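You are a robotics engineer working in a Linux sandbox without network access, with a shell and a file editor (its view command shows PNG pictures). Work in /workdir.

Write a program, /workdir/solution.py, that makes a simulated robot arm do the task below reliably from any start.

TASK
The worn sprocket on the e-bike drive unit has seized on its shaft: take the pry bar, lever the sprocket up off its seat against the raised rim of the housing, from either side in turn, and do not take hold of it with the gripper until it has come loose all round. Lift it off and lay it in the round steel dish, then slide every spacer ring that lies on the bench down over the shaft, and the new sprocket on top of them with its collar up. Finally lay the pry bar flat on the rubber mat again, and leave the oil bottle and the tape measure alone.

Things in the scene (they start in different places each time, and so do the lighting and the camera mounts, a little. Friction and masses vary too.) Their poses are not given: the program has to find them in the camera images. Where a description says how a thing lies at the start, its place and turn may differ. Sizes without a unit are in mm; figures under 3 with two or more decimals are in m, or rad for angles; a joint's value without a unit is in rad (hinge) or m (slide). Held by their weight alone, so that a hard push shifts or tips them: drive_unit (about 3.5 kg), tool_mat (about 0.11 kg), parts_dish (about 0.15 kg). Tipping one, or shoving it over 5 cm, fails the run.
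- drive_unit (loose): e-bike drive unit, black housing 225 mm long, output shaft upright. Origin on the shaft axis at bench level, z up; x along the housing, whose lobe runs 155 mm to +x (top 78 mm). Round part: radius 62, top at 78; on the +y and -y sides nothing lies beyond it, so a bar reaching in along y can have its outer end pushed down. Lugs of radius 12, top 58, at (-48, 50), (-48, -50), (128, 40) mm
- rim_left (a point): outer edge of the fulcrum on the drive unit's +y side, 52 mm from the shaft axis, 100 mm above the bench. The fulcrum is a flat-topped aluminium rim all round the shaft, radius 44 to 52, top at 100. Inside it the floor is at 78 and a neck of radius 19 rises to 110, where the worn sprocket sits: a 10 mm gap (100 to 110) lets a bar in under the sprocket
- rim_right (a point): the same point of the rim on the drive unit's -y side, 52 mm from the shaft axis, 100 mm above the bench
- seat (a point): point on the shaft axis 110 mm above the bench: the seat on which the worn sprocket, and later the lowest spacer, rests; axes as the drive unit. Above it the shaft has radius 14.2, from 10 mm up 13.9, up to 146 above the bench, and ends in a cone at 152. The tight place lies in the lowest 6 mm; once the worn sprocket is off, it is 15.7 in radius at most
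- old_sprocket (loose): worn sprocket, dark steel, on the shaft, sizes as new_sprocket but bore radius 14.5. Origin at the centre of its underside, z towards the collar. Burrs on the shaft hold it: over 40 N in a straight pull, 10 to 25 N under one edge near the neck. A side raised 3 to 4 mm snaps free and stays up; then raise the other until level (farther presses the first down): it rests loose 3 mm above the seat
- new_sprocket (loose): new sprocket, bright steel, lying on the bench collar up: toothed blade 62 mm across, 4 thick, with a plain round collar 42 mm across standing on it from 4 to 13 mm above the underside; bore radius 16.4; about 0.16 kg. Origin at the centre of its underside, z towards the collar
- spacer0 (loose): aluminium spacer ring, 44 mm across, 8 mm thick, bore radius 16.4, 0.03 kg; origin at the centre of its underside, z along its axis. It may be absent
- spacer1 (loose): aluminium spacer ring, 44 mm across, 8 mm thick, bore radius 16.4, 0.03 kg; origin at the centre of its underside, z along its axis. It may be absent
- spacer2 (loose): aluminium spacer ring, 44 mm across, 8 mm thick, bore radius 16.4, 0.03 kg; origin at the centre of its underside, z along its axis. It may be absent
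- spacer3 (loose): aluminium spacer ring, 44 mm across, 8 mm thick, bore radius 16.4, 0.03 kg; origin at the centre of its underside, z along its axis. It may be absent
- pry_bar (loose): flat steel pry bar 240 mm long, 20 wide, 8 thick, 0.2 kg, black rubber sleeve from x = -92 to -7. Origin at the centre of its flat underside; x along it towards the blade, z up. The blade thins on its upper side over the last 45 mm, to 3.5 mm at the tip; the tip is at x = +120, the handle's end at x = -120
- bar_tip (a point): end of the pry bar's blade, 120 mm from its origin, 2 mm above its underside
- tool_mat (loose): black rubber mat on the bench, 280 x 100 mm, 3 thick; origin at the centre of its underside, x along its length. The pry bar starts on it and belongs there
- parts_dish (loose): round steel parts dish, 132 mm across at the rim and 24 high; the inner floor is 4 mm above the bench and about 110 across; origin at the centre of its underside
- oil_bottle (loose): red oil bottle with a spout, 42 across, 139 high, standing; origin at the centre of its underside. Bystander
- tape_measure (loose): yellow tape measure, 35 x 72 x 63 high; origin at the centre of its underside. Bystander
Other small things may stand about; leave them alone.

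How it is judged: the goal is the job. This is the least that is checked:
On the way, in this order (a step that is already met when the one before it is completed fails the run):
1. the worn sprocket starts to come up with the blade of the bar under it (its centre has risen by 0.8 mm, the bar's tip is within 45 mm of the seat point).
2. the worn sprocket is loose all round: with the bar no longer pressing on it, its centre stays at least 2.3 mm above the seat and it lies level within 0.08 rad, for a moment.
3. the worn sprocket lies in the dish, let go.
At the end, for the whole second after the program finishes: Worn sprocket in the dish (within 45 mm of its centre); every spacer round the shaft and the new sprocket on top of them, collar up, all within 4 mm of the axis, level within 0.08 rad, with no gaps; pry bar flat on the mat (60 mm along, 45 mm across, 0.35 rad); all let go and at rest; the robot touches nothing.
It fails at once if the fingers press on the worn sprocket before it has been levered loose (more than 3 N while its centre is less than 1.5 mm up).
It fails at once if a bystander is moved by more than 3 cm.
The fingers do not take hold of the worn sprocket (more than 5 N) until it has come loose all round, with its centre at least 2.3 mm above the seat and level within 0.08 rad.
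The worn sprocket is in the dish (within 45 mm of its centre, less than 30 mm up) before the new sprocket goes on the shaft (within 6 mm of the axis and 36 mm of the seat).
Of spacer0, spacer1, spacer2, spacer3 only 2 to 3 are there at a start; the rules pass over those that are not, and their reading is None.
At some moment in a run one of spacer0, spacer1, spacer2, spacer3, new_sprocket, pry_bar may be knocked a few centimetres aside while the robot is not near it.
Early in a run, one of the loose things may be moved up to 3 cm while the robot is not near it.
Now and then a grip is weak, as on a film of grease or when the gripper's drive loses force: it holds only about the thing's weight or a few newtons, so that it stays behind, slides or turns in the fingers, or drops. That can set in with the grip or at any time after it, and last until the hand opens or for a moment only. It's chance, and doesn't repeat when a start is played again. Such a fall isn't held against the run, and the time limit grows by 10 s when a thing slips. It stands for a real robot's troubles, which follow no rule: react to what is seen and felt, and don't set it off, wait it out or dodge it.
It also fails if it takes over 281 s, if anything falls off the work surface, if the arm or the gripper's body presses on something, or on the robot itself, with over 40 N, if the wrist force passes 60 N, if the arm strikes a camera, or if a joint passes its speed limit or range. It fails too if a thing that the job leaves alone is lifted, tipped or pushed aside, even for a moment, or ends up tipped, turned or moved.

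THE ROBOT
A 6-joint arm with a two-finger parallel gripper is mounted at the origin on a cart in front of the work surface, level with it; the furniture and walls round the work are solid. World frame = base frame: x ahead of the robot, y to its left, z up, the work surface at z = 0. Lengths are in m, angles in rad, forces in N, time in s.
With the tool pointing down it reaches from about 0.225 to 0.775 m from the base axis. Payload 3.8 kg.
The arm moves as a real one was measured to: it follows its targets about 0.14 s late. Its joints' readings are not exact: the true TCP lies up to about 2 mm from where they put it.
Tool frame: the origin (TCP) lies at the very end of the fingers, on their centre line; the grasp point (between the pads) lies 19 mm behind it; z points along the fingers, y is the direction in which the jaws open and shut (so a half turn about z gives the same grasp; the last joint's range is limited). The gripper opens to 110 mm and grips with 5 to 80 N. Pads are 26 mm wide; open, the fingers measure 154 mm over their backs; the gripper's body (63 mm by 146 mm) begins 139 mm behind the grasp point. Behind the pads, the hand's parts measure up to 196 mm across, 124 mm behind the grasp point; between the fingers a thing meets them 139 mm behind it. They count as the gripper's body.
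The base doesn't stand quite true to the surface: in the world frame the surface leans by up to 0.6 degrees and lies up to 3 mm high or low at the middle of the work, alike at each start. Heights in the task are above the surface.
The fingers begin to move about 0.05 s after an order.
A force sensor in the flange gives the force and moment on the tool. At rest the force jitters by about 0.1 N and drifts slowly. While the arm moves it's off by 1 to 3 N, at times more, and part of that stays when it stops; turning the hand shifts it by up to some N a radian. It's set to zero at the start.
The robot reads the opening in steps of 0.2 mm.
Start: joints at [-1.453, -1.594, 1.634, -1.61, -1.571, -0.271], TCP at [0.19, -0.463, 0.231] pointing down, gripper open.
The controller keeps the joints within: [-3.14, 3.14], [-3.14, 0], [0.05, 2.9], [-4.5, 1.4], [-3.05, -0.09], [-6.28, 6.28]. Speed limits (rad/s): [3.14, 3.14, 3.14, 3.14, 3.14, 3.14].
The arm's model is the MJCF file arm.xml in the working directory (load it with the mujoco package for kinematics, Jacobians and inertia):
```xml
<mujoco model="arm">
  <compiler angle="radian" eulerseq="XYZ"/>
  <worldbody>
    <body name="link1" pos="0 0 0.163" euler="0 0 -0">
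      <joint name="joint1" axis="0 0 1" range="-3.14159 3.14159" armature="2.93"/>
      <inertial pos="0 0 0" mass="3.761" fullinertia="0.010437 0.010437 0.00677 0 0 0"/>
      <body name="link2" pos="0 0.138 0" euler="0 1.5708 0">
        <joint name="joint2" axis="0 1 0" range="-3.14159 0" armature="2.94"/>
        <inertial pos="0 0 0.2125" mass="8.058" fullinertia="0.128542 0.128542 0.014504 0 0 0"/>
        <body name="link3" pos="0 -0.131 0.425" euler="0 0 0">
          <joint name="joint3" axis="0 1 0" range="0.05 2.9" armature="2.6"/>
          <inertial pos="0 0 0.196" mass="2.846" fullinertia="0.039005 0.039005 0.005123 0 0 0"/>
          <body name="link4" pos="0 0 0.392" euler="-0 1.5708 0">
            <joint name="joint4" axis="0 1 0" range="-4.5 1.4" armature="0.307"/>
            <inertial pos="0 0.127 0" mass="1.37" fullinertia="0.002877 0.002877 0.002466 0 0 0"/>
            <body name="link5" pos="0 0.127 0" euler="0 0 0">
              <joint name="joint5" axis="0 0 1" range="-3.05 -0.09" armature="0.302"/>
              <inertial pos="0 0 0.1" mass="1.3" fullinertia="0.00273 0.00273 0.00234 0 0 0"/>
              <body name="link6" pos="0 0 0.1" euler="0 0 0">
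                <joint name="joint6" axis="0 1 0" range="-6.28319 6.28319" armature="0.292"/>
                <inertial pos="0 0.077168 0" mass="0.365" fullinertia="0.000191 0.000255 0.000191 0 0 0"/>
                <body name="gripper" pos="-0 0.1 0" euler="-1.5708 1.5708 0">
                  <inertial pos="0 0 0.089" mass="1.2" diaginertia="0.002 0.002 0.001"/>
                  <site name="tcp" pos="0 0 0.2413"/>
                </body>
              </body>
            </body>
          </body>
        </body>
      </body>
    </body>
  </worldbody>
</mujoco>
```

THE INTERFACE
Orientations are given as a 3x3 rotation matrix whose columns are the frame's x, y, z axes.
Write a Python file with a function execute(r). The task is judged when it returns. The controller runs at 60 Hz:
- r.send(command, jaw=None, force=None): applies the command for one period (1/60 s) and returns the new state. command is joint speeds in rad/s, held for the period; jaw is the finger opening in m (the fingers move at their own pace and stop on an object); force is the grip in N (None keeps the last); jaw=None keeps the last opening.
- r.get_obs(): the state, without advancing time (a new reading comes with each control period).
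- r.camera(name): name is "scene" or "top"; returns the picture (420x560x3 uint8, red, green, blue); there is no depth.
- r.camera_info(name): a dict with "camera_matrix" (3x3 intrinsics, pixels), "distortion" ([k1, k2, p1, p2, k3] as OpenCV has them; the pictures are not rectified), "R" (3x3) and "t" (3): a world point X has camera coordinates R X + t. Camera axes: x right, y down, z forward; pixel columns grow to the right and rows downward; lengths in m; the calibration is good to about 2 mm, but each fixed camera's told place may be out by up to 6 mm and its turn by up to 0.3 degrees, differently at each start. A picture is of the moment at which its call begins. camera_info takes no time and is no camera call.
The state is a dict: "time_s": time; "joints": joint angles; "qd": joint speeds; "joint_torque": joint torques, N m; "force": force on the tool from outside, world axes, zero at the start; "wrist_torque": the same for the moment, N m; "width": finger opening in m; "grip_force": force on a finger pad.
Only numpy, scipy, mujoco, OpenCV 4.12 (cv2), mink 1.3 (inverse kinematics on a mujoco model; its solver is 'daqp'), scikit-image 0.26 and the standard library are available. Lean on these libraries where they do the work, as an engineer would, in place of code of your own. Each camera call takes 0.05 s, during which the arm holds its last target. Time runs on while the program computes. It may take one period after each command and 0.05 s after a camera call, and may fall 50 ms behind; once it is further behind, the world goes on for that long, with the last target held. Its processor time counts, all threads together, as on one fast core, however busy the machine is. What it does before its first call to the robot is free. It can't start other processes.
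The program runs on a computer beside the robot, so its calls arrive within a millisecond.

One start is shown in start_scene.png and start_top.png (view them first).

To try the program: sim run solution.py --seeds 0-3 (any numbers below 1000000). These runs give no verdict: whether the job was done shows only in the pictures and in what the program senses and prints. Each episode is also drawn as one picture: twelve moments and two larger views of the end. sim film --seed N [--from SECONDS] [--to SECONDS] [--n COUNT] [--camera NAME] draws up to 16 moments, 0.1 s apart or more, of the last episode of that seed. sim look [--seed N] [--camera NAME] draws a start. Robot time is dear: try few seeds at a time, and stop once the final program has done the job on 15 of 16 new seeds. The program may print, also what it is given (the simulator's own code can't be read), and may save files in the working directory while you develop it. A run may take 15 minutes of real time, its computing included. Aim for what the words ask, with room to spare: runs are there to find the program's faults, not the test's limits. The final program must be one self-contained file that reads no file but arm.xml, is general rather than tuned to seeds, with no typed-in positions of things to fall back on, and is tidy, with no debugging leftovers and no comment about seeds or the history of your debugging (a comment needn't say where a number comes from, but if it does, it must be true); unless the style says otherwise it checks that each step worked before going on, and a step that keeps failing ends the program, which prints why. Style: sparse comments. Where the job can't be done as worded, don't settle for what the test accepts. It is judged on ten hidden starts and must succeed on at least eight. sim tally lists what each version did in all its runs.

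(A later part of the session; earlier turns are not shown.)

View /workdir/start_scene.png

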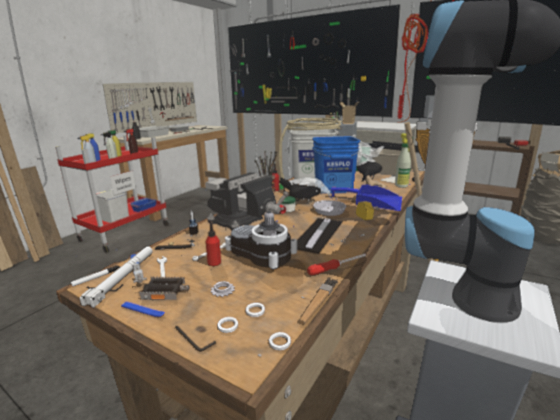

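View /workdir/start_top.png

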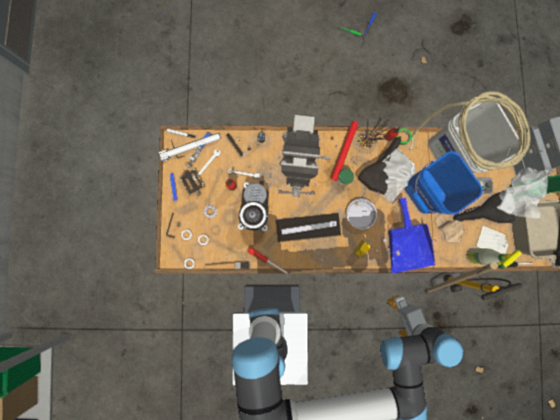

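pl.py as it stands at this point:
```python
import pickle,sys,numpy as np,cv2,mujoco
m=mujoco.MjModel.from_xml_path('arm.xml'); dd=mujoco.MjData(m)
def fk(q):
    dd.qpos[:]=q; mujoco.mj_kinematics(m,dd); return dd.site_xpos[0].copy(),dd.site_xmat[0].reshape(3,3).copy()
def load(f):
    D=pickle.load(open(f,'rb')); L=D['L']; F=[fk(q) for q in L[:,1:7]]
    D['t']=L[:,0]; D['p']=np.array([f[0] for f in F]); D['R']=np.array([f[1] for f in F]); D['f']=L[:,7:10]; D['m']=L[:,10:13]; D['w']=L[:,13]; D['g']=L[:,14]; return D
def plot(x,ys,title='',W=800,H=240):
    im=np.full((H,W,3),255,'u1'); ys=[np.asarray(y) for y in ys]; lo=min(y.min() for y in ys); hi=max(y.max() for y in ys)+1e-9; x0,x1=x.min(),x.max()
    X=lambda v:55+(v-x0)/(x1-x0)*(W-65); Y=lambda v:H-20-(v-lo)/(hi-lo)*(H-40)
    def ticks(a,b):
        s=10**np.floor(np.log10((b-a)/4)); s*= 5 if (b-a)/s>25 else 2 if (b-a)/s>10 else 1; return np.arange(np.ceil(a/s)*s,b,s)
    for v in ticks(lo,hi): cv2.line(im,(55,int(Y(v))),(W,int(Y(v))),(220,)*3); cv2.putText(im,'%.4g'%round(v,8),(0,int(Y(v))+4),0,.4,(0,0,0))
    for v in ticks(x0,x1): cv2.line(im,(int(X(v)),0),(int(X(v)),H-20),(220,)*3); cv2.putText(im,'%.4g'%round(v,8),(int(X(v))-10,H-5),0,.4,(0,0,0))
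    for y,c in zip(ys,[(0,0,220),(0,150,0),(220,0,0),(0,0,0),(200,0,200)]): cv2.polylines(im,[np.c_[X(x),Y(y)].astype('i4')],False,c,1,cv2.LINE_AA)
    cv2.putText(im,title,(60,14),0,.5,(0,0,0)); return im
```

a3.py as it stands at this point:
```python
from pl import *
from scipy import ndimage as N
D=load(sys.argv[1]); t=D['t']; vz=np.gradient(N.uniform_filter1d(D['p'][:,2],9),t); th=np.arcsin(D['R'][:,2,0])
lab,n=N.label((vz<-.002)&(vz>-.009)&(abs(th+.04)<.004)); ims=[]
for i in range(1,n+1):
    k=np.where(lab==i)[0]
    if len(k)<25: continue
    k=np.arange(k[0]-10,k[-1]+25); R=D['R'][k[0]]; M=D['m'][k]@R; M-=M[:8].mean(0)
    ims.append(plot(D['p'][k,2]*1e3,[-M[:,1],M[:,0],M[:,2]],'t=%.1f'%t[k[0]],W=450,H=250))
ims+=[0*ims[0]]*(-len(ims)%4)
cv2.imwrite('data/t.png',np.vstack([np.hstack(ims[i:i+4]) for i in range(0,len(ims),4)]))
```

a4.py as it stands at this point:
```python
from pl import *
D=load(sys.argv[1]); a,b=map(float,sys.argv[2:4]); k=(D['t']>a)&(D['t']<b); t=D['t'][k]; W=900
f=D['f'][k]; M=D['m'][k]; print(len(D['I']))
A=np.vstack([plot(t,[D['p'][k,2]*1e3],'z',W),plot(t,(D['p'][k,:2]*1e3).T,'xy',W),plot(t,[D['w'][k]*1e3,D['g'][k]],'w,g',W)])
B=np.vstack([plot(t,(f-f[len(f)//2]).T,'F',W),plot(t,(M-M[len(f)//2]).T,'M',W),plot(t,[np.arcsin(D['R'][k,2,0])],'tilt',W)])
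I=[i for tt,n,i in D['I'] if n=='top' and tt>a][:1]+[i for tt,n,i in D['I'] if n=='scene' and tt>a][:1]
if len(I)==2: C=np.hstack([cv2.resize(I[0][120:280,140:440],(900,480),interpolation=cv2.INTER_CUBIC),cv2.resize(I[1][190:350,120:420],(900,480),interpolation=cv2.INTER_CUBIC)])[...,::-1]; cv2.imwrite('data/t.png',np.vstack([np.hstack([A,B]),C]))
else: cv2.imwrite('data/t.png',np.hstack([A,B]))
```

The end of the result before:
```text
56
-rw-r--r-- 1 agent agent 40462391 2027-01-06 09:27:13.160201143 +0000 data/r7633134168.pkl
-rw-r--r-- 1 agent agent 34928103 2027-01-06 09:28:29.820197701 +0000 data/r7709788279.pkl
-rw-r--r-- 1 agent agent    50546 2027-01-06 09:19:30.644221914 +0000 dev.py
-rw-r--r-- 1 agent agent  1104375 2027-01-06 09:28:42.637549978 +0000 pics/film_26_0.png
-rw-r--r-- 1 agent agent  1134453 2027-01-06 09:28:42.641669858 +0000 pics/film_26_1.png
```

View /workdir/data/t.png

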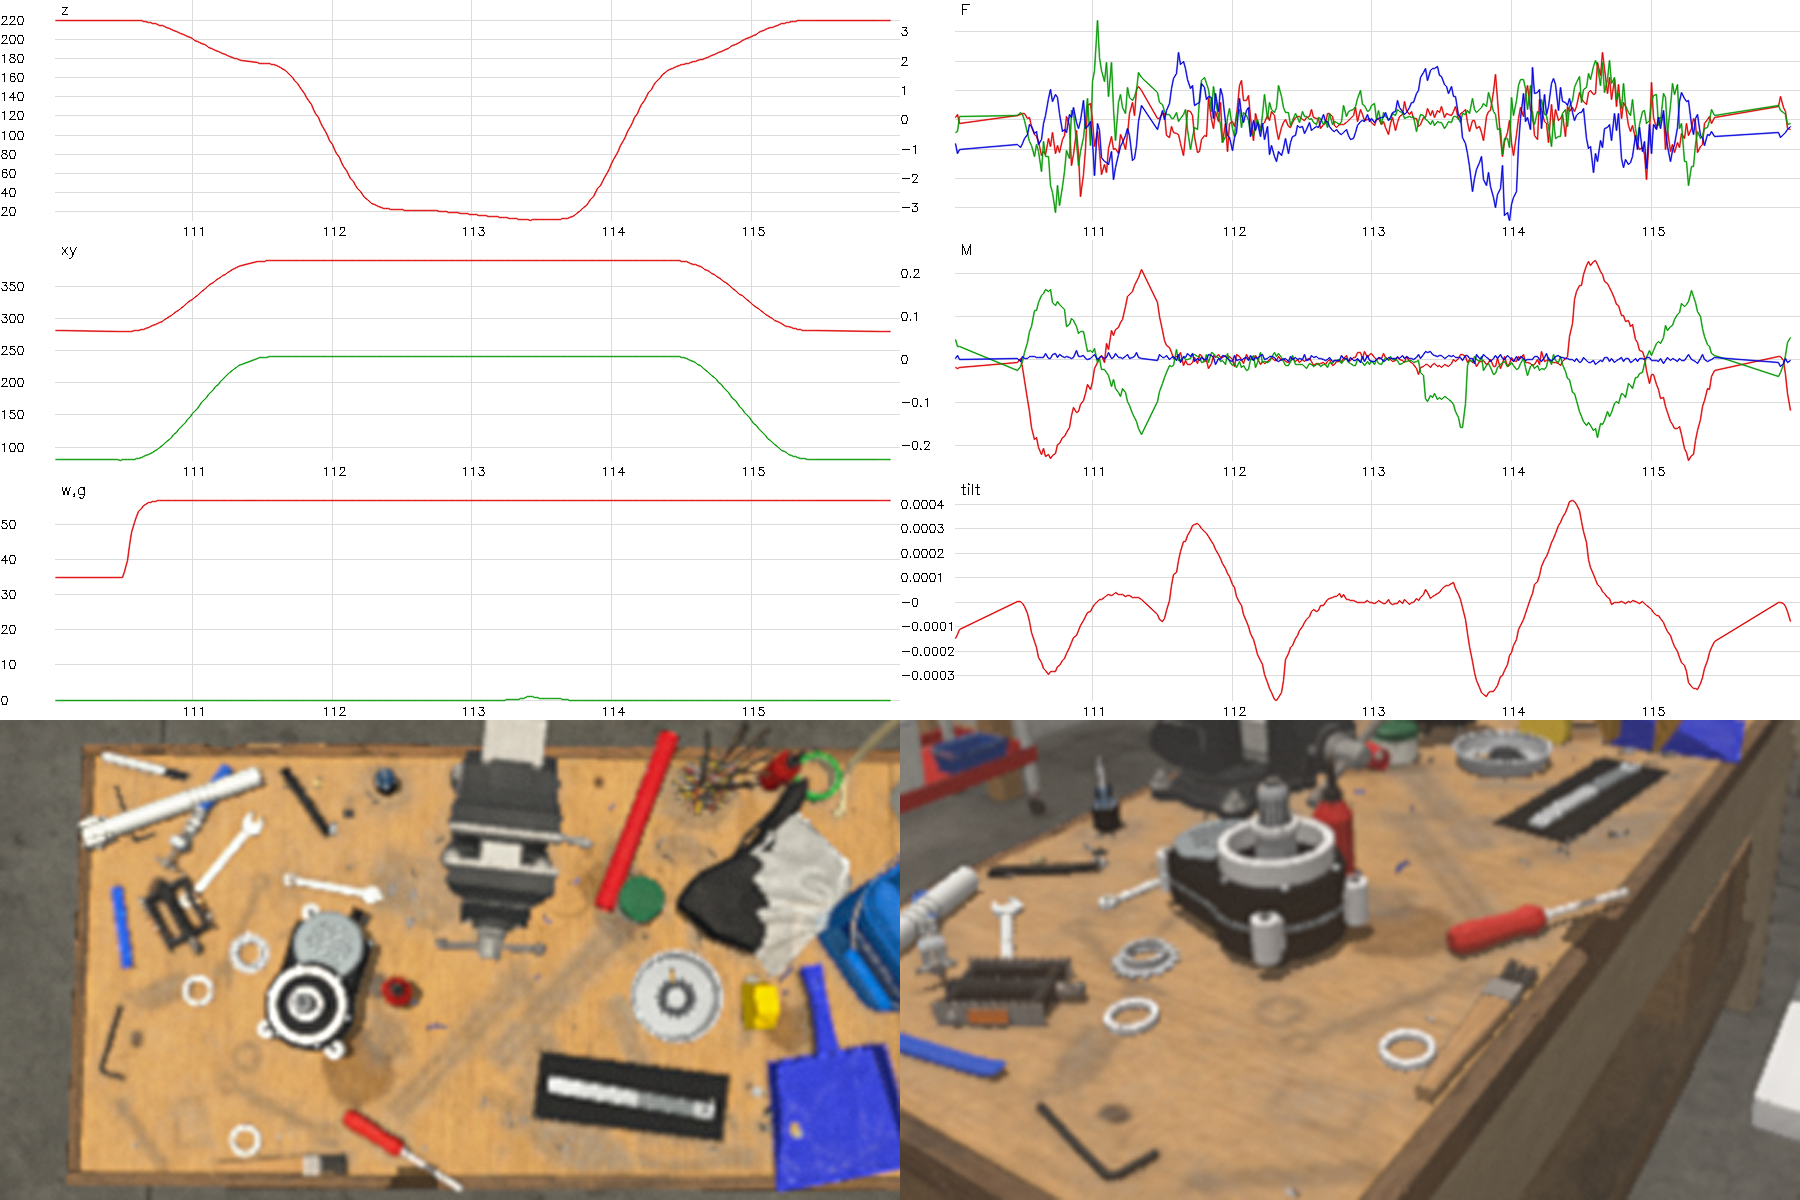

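```bash
cd /workdir; sim tally | tail -4; cat > off.py <<'E'
import pickle,sys
exec(open('all.txt').read())
np.set_printoptions(precision=4,suppress=True,linewidth=200)
def cam(D,name,t):
    c=Camera(D['info'][name]); c.image=np.mean([i for tt,n,i in D['I'] if n==name and tt>t][:2],0,dtype='f4'); return c
E
cat > a5.py <<'E'
from off import *
D=pickle.load(open('data/r7633134168.pkl','rb')); o=[]
for D,t in ((D,110),(pickle.load(open('data/r7709788279.pkl','rb')),95)):
    P=Plan(cam(D,'top',t),0,.003); g=np.log(P.rgb[...,0]); line=cv2.morphologyEx(g,cv2.MORPH_BLACKHAT,np.ones((5,5),'u1'))
    e=np.clip((line-.08)/.1,0,1)
    o.append(np.hstack([P.foreign(),e])[::-1,::-1])
cv2.imwrite('data/t.png',cv2.resize(np.vstack(o)*255,None,fx=2,fy=2))
E
python a5.py; python a4.py data/r7633134168.pkl 100 110 && cp data/t.png data/u.png; python a5.py
```

View /workdir/data/t.png

View /workdir/data/u.png

```text
version 4, e2.py: 1 runs, on seeds 1; peak wrist force 5 N, highest fall 0 mm, largest shift of a thing to be left alone 0 mm
version 5, e2.py: 1 runs, on seeds 1; peak wrist force 5 N, highest fall 0 mm, largest shift of a thing to be left alone 0 mm
version 6, dev.py: 2 runs, on seeds 0-1; peak wrist force 12 N, highest fall 0 mm, largest shift of a thing to be left alone 0 mm
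The program as it stands hasn't run.
56
[ WARN:0@0.660] global loadsave.cpp:1063 imwrite_ Unsupported depth image for selected encoder is fallbacked to CV_8U.
[ WARN:0@0.613] global loadsave.cpp:1063 imwrite_ Unsupported depth image for selected encoder is fallbacked to CV_8U.
```

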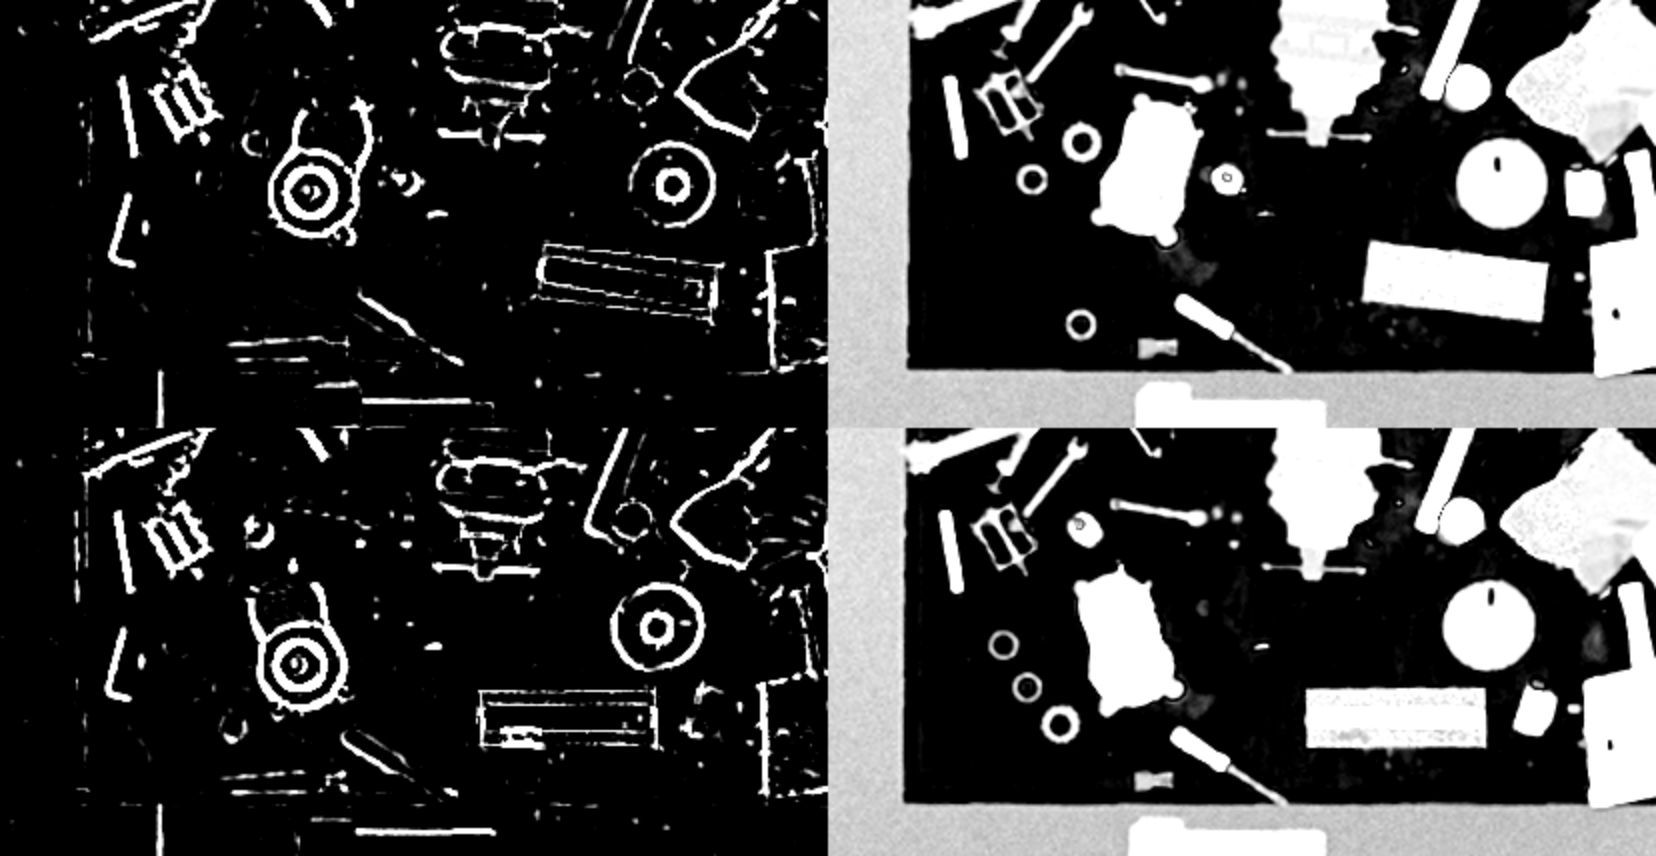

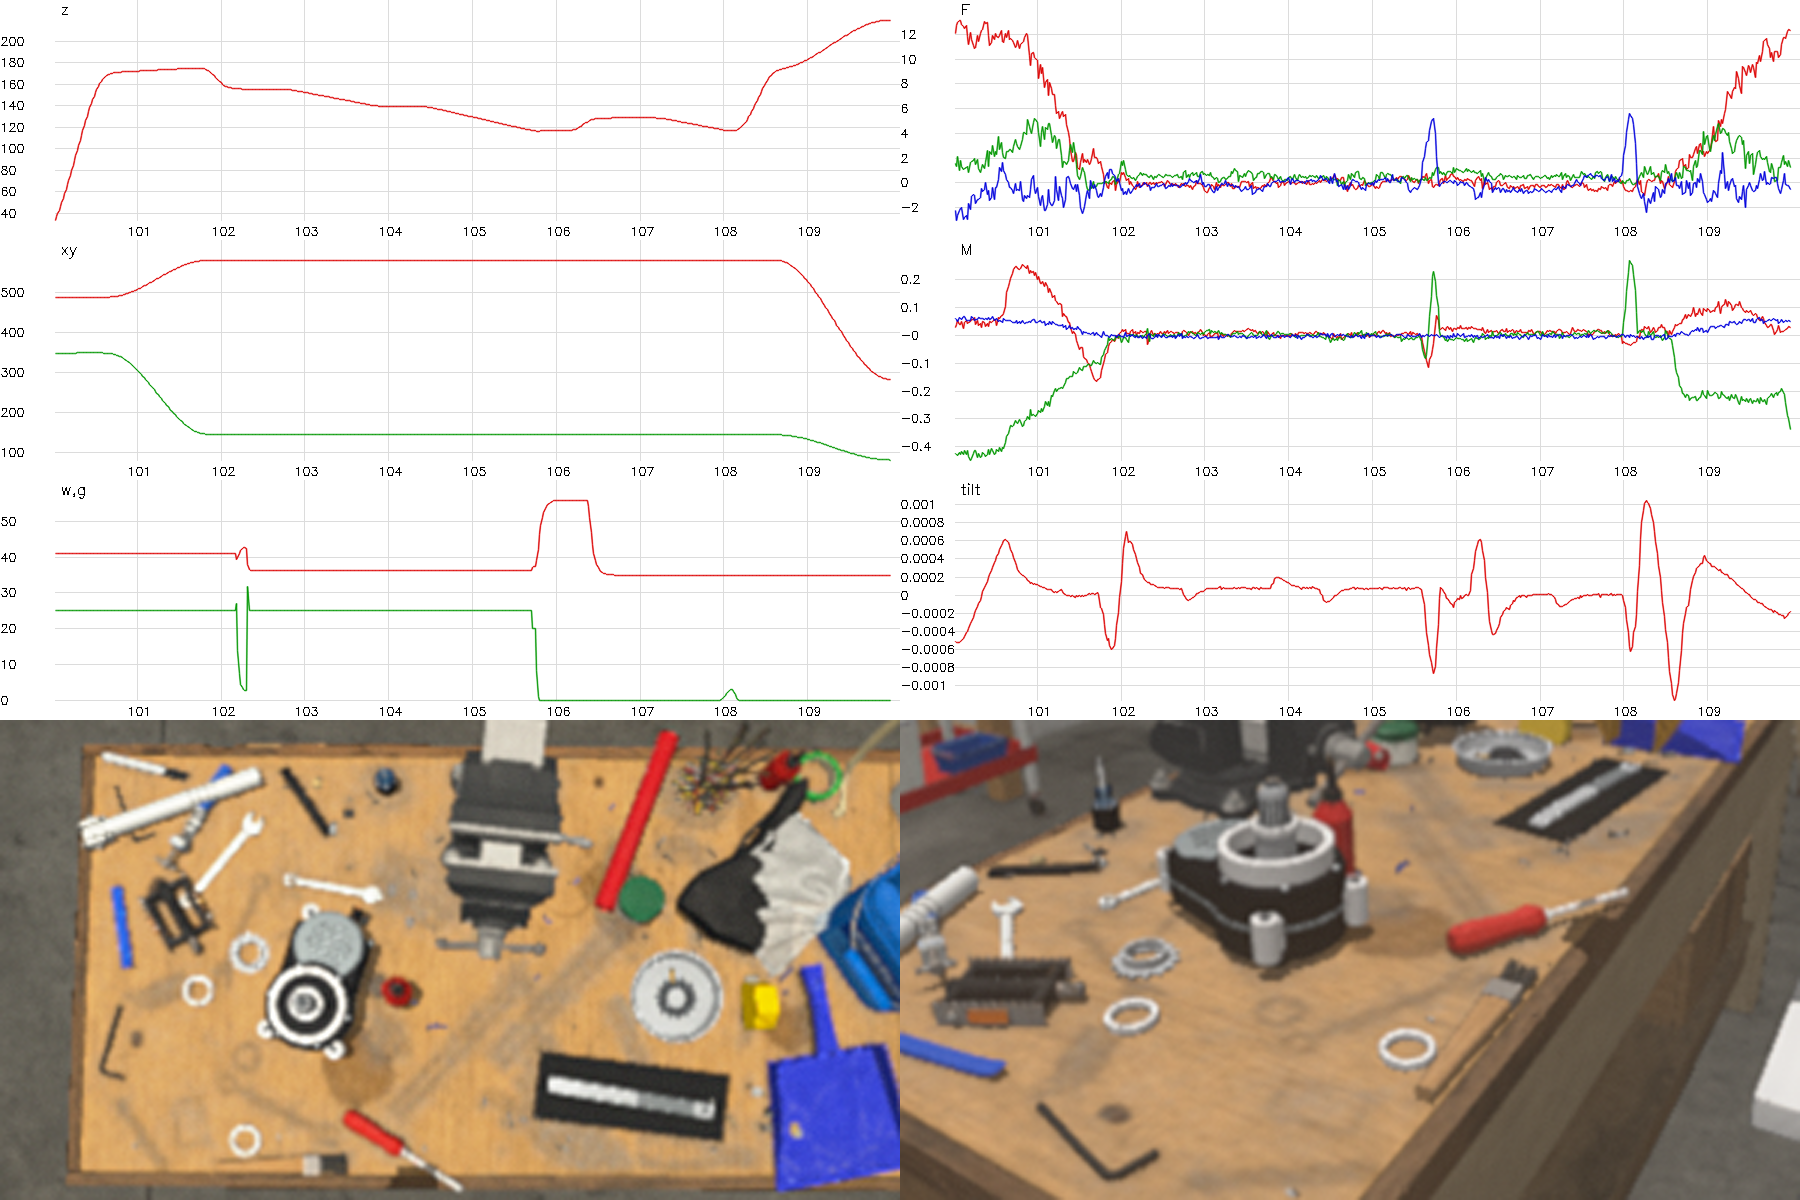

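```bash
cd /workdir; cat > a3.py <<'E'
from pl import *
from scipy import ndimage as N
ims=[]
for fn in sys.argv[1:]:
  D=load(fn); t=D['t']; vz=np.gradient(N.uniform_filter1d(D['p'][:,2],5),t); th=np.arcsin(D['R'][:,2,0])
  lab,n=N.label((vz<-.002)&(vz>-.009)&(abs(th)<.004)&(D['g']>50)&(D['p'][:,2]>.09))
  for i in range(1,n+1):
    k=np.where(lab==i)[0]
    if len(k)<20: continue
    k=np.arange(k[0]-12,k[-1]-2); R=D['R'][k[0]]; M=D['m'][k]@R; M-=M[:8].mean(0); z=D['p'][k,2]*1e3
    load_=M@(M[-3:].mean(0)); on=np.arange(z.min()+.1,z.max(),.1)
    o=max(on,key=lambda o:np.corrcoef(np.maximum(o-z,0),load_)[0,1])
    ims.append(plot(z,[M[:,1],M[:,0],M[:,2],(D['f'][k,2]-D['f'][k[:8],2].mean())*.03],'t=%.1f %.1f'%(t[k[0]],o),W=320,H=250))
ims+=[0*ims[0]]*(-len(ims)%6)
cv2.imwrite('data/t.png',np.vstack([np.hstack(ims[i:i+6]) for i in range(0,len(ims),6)]))
E
python a3.py data/r7633134168.pkl data/r7709788279.pkl
```

View /workdir/data/t.png

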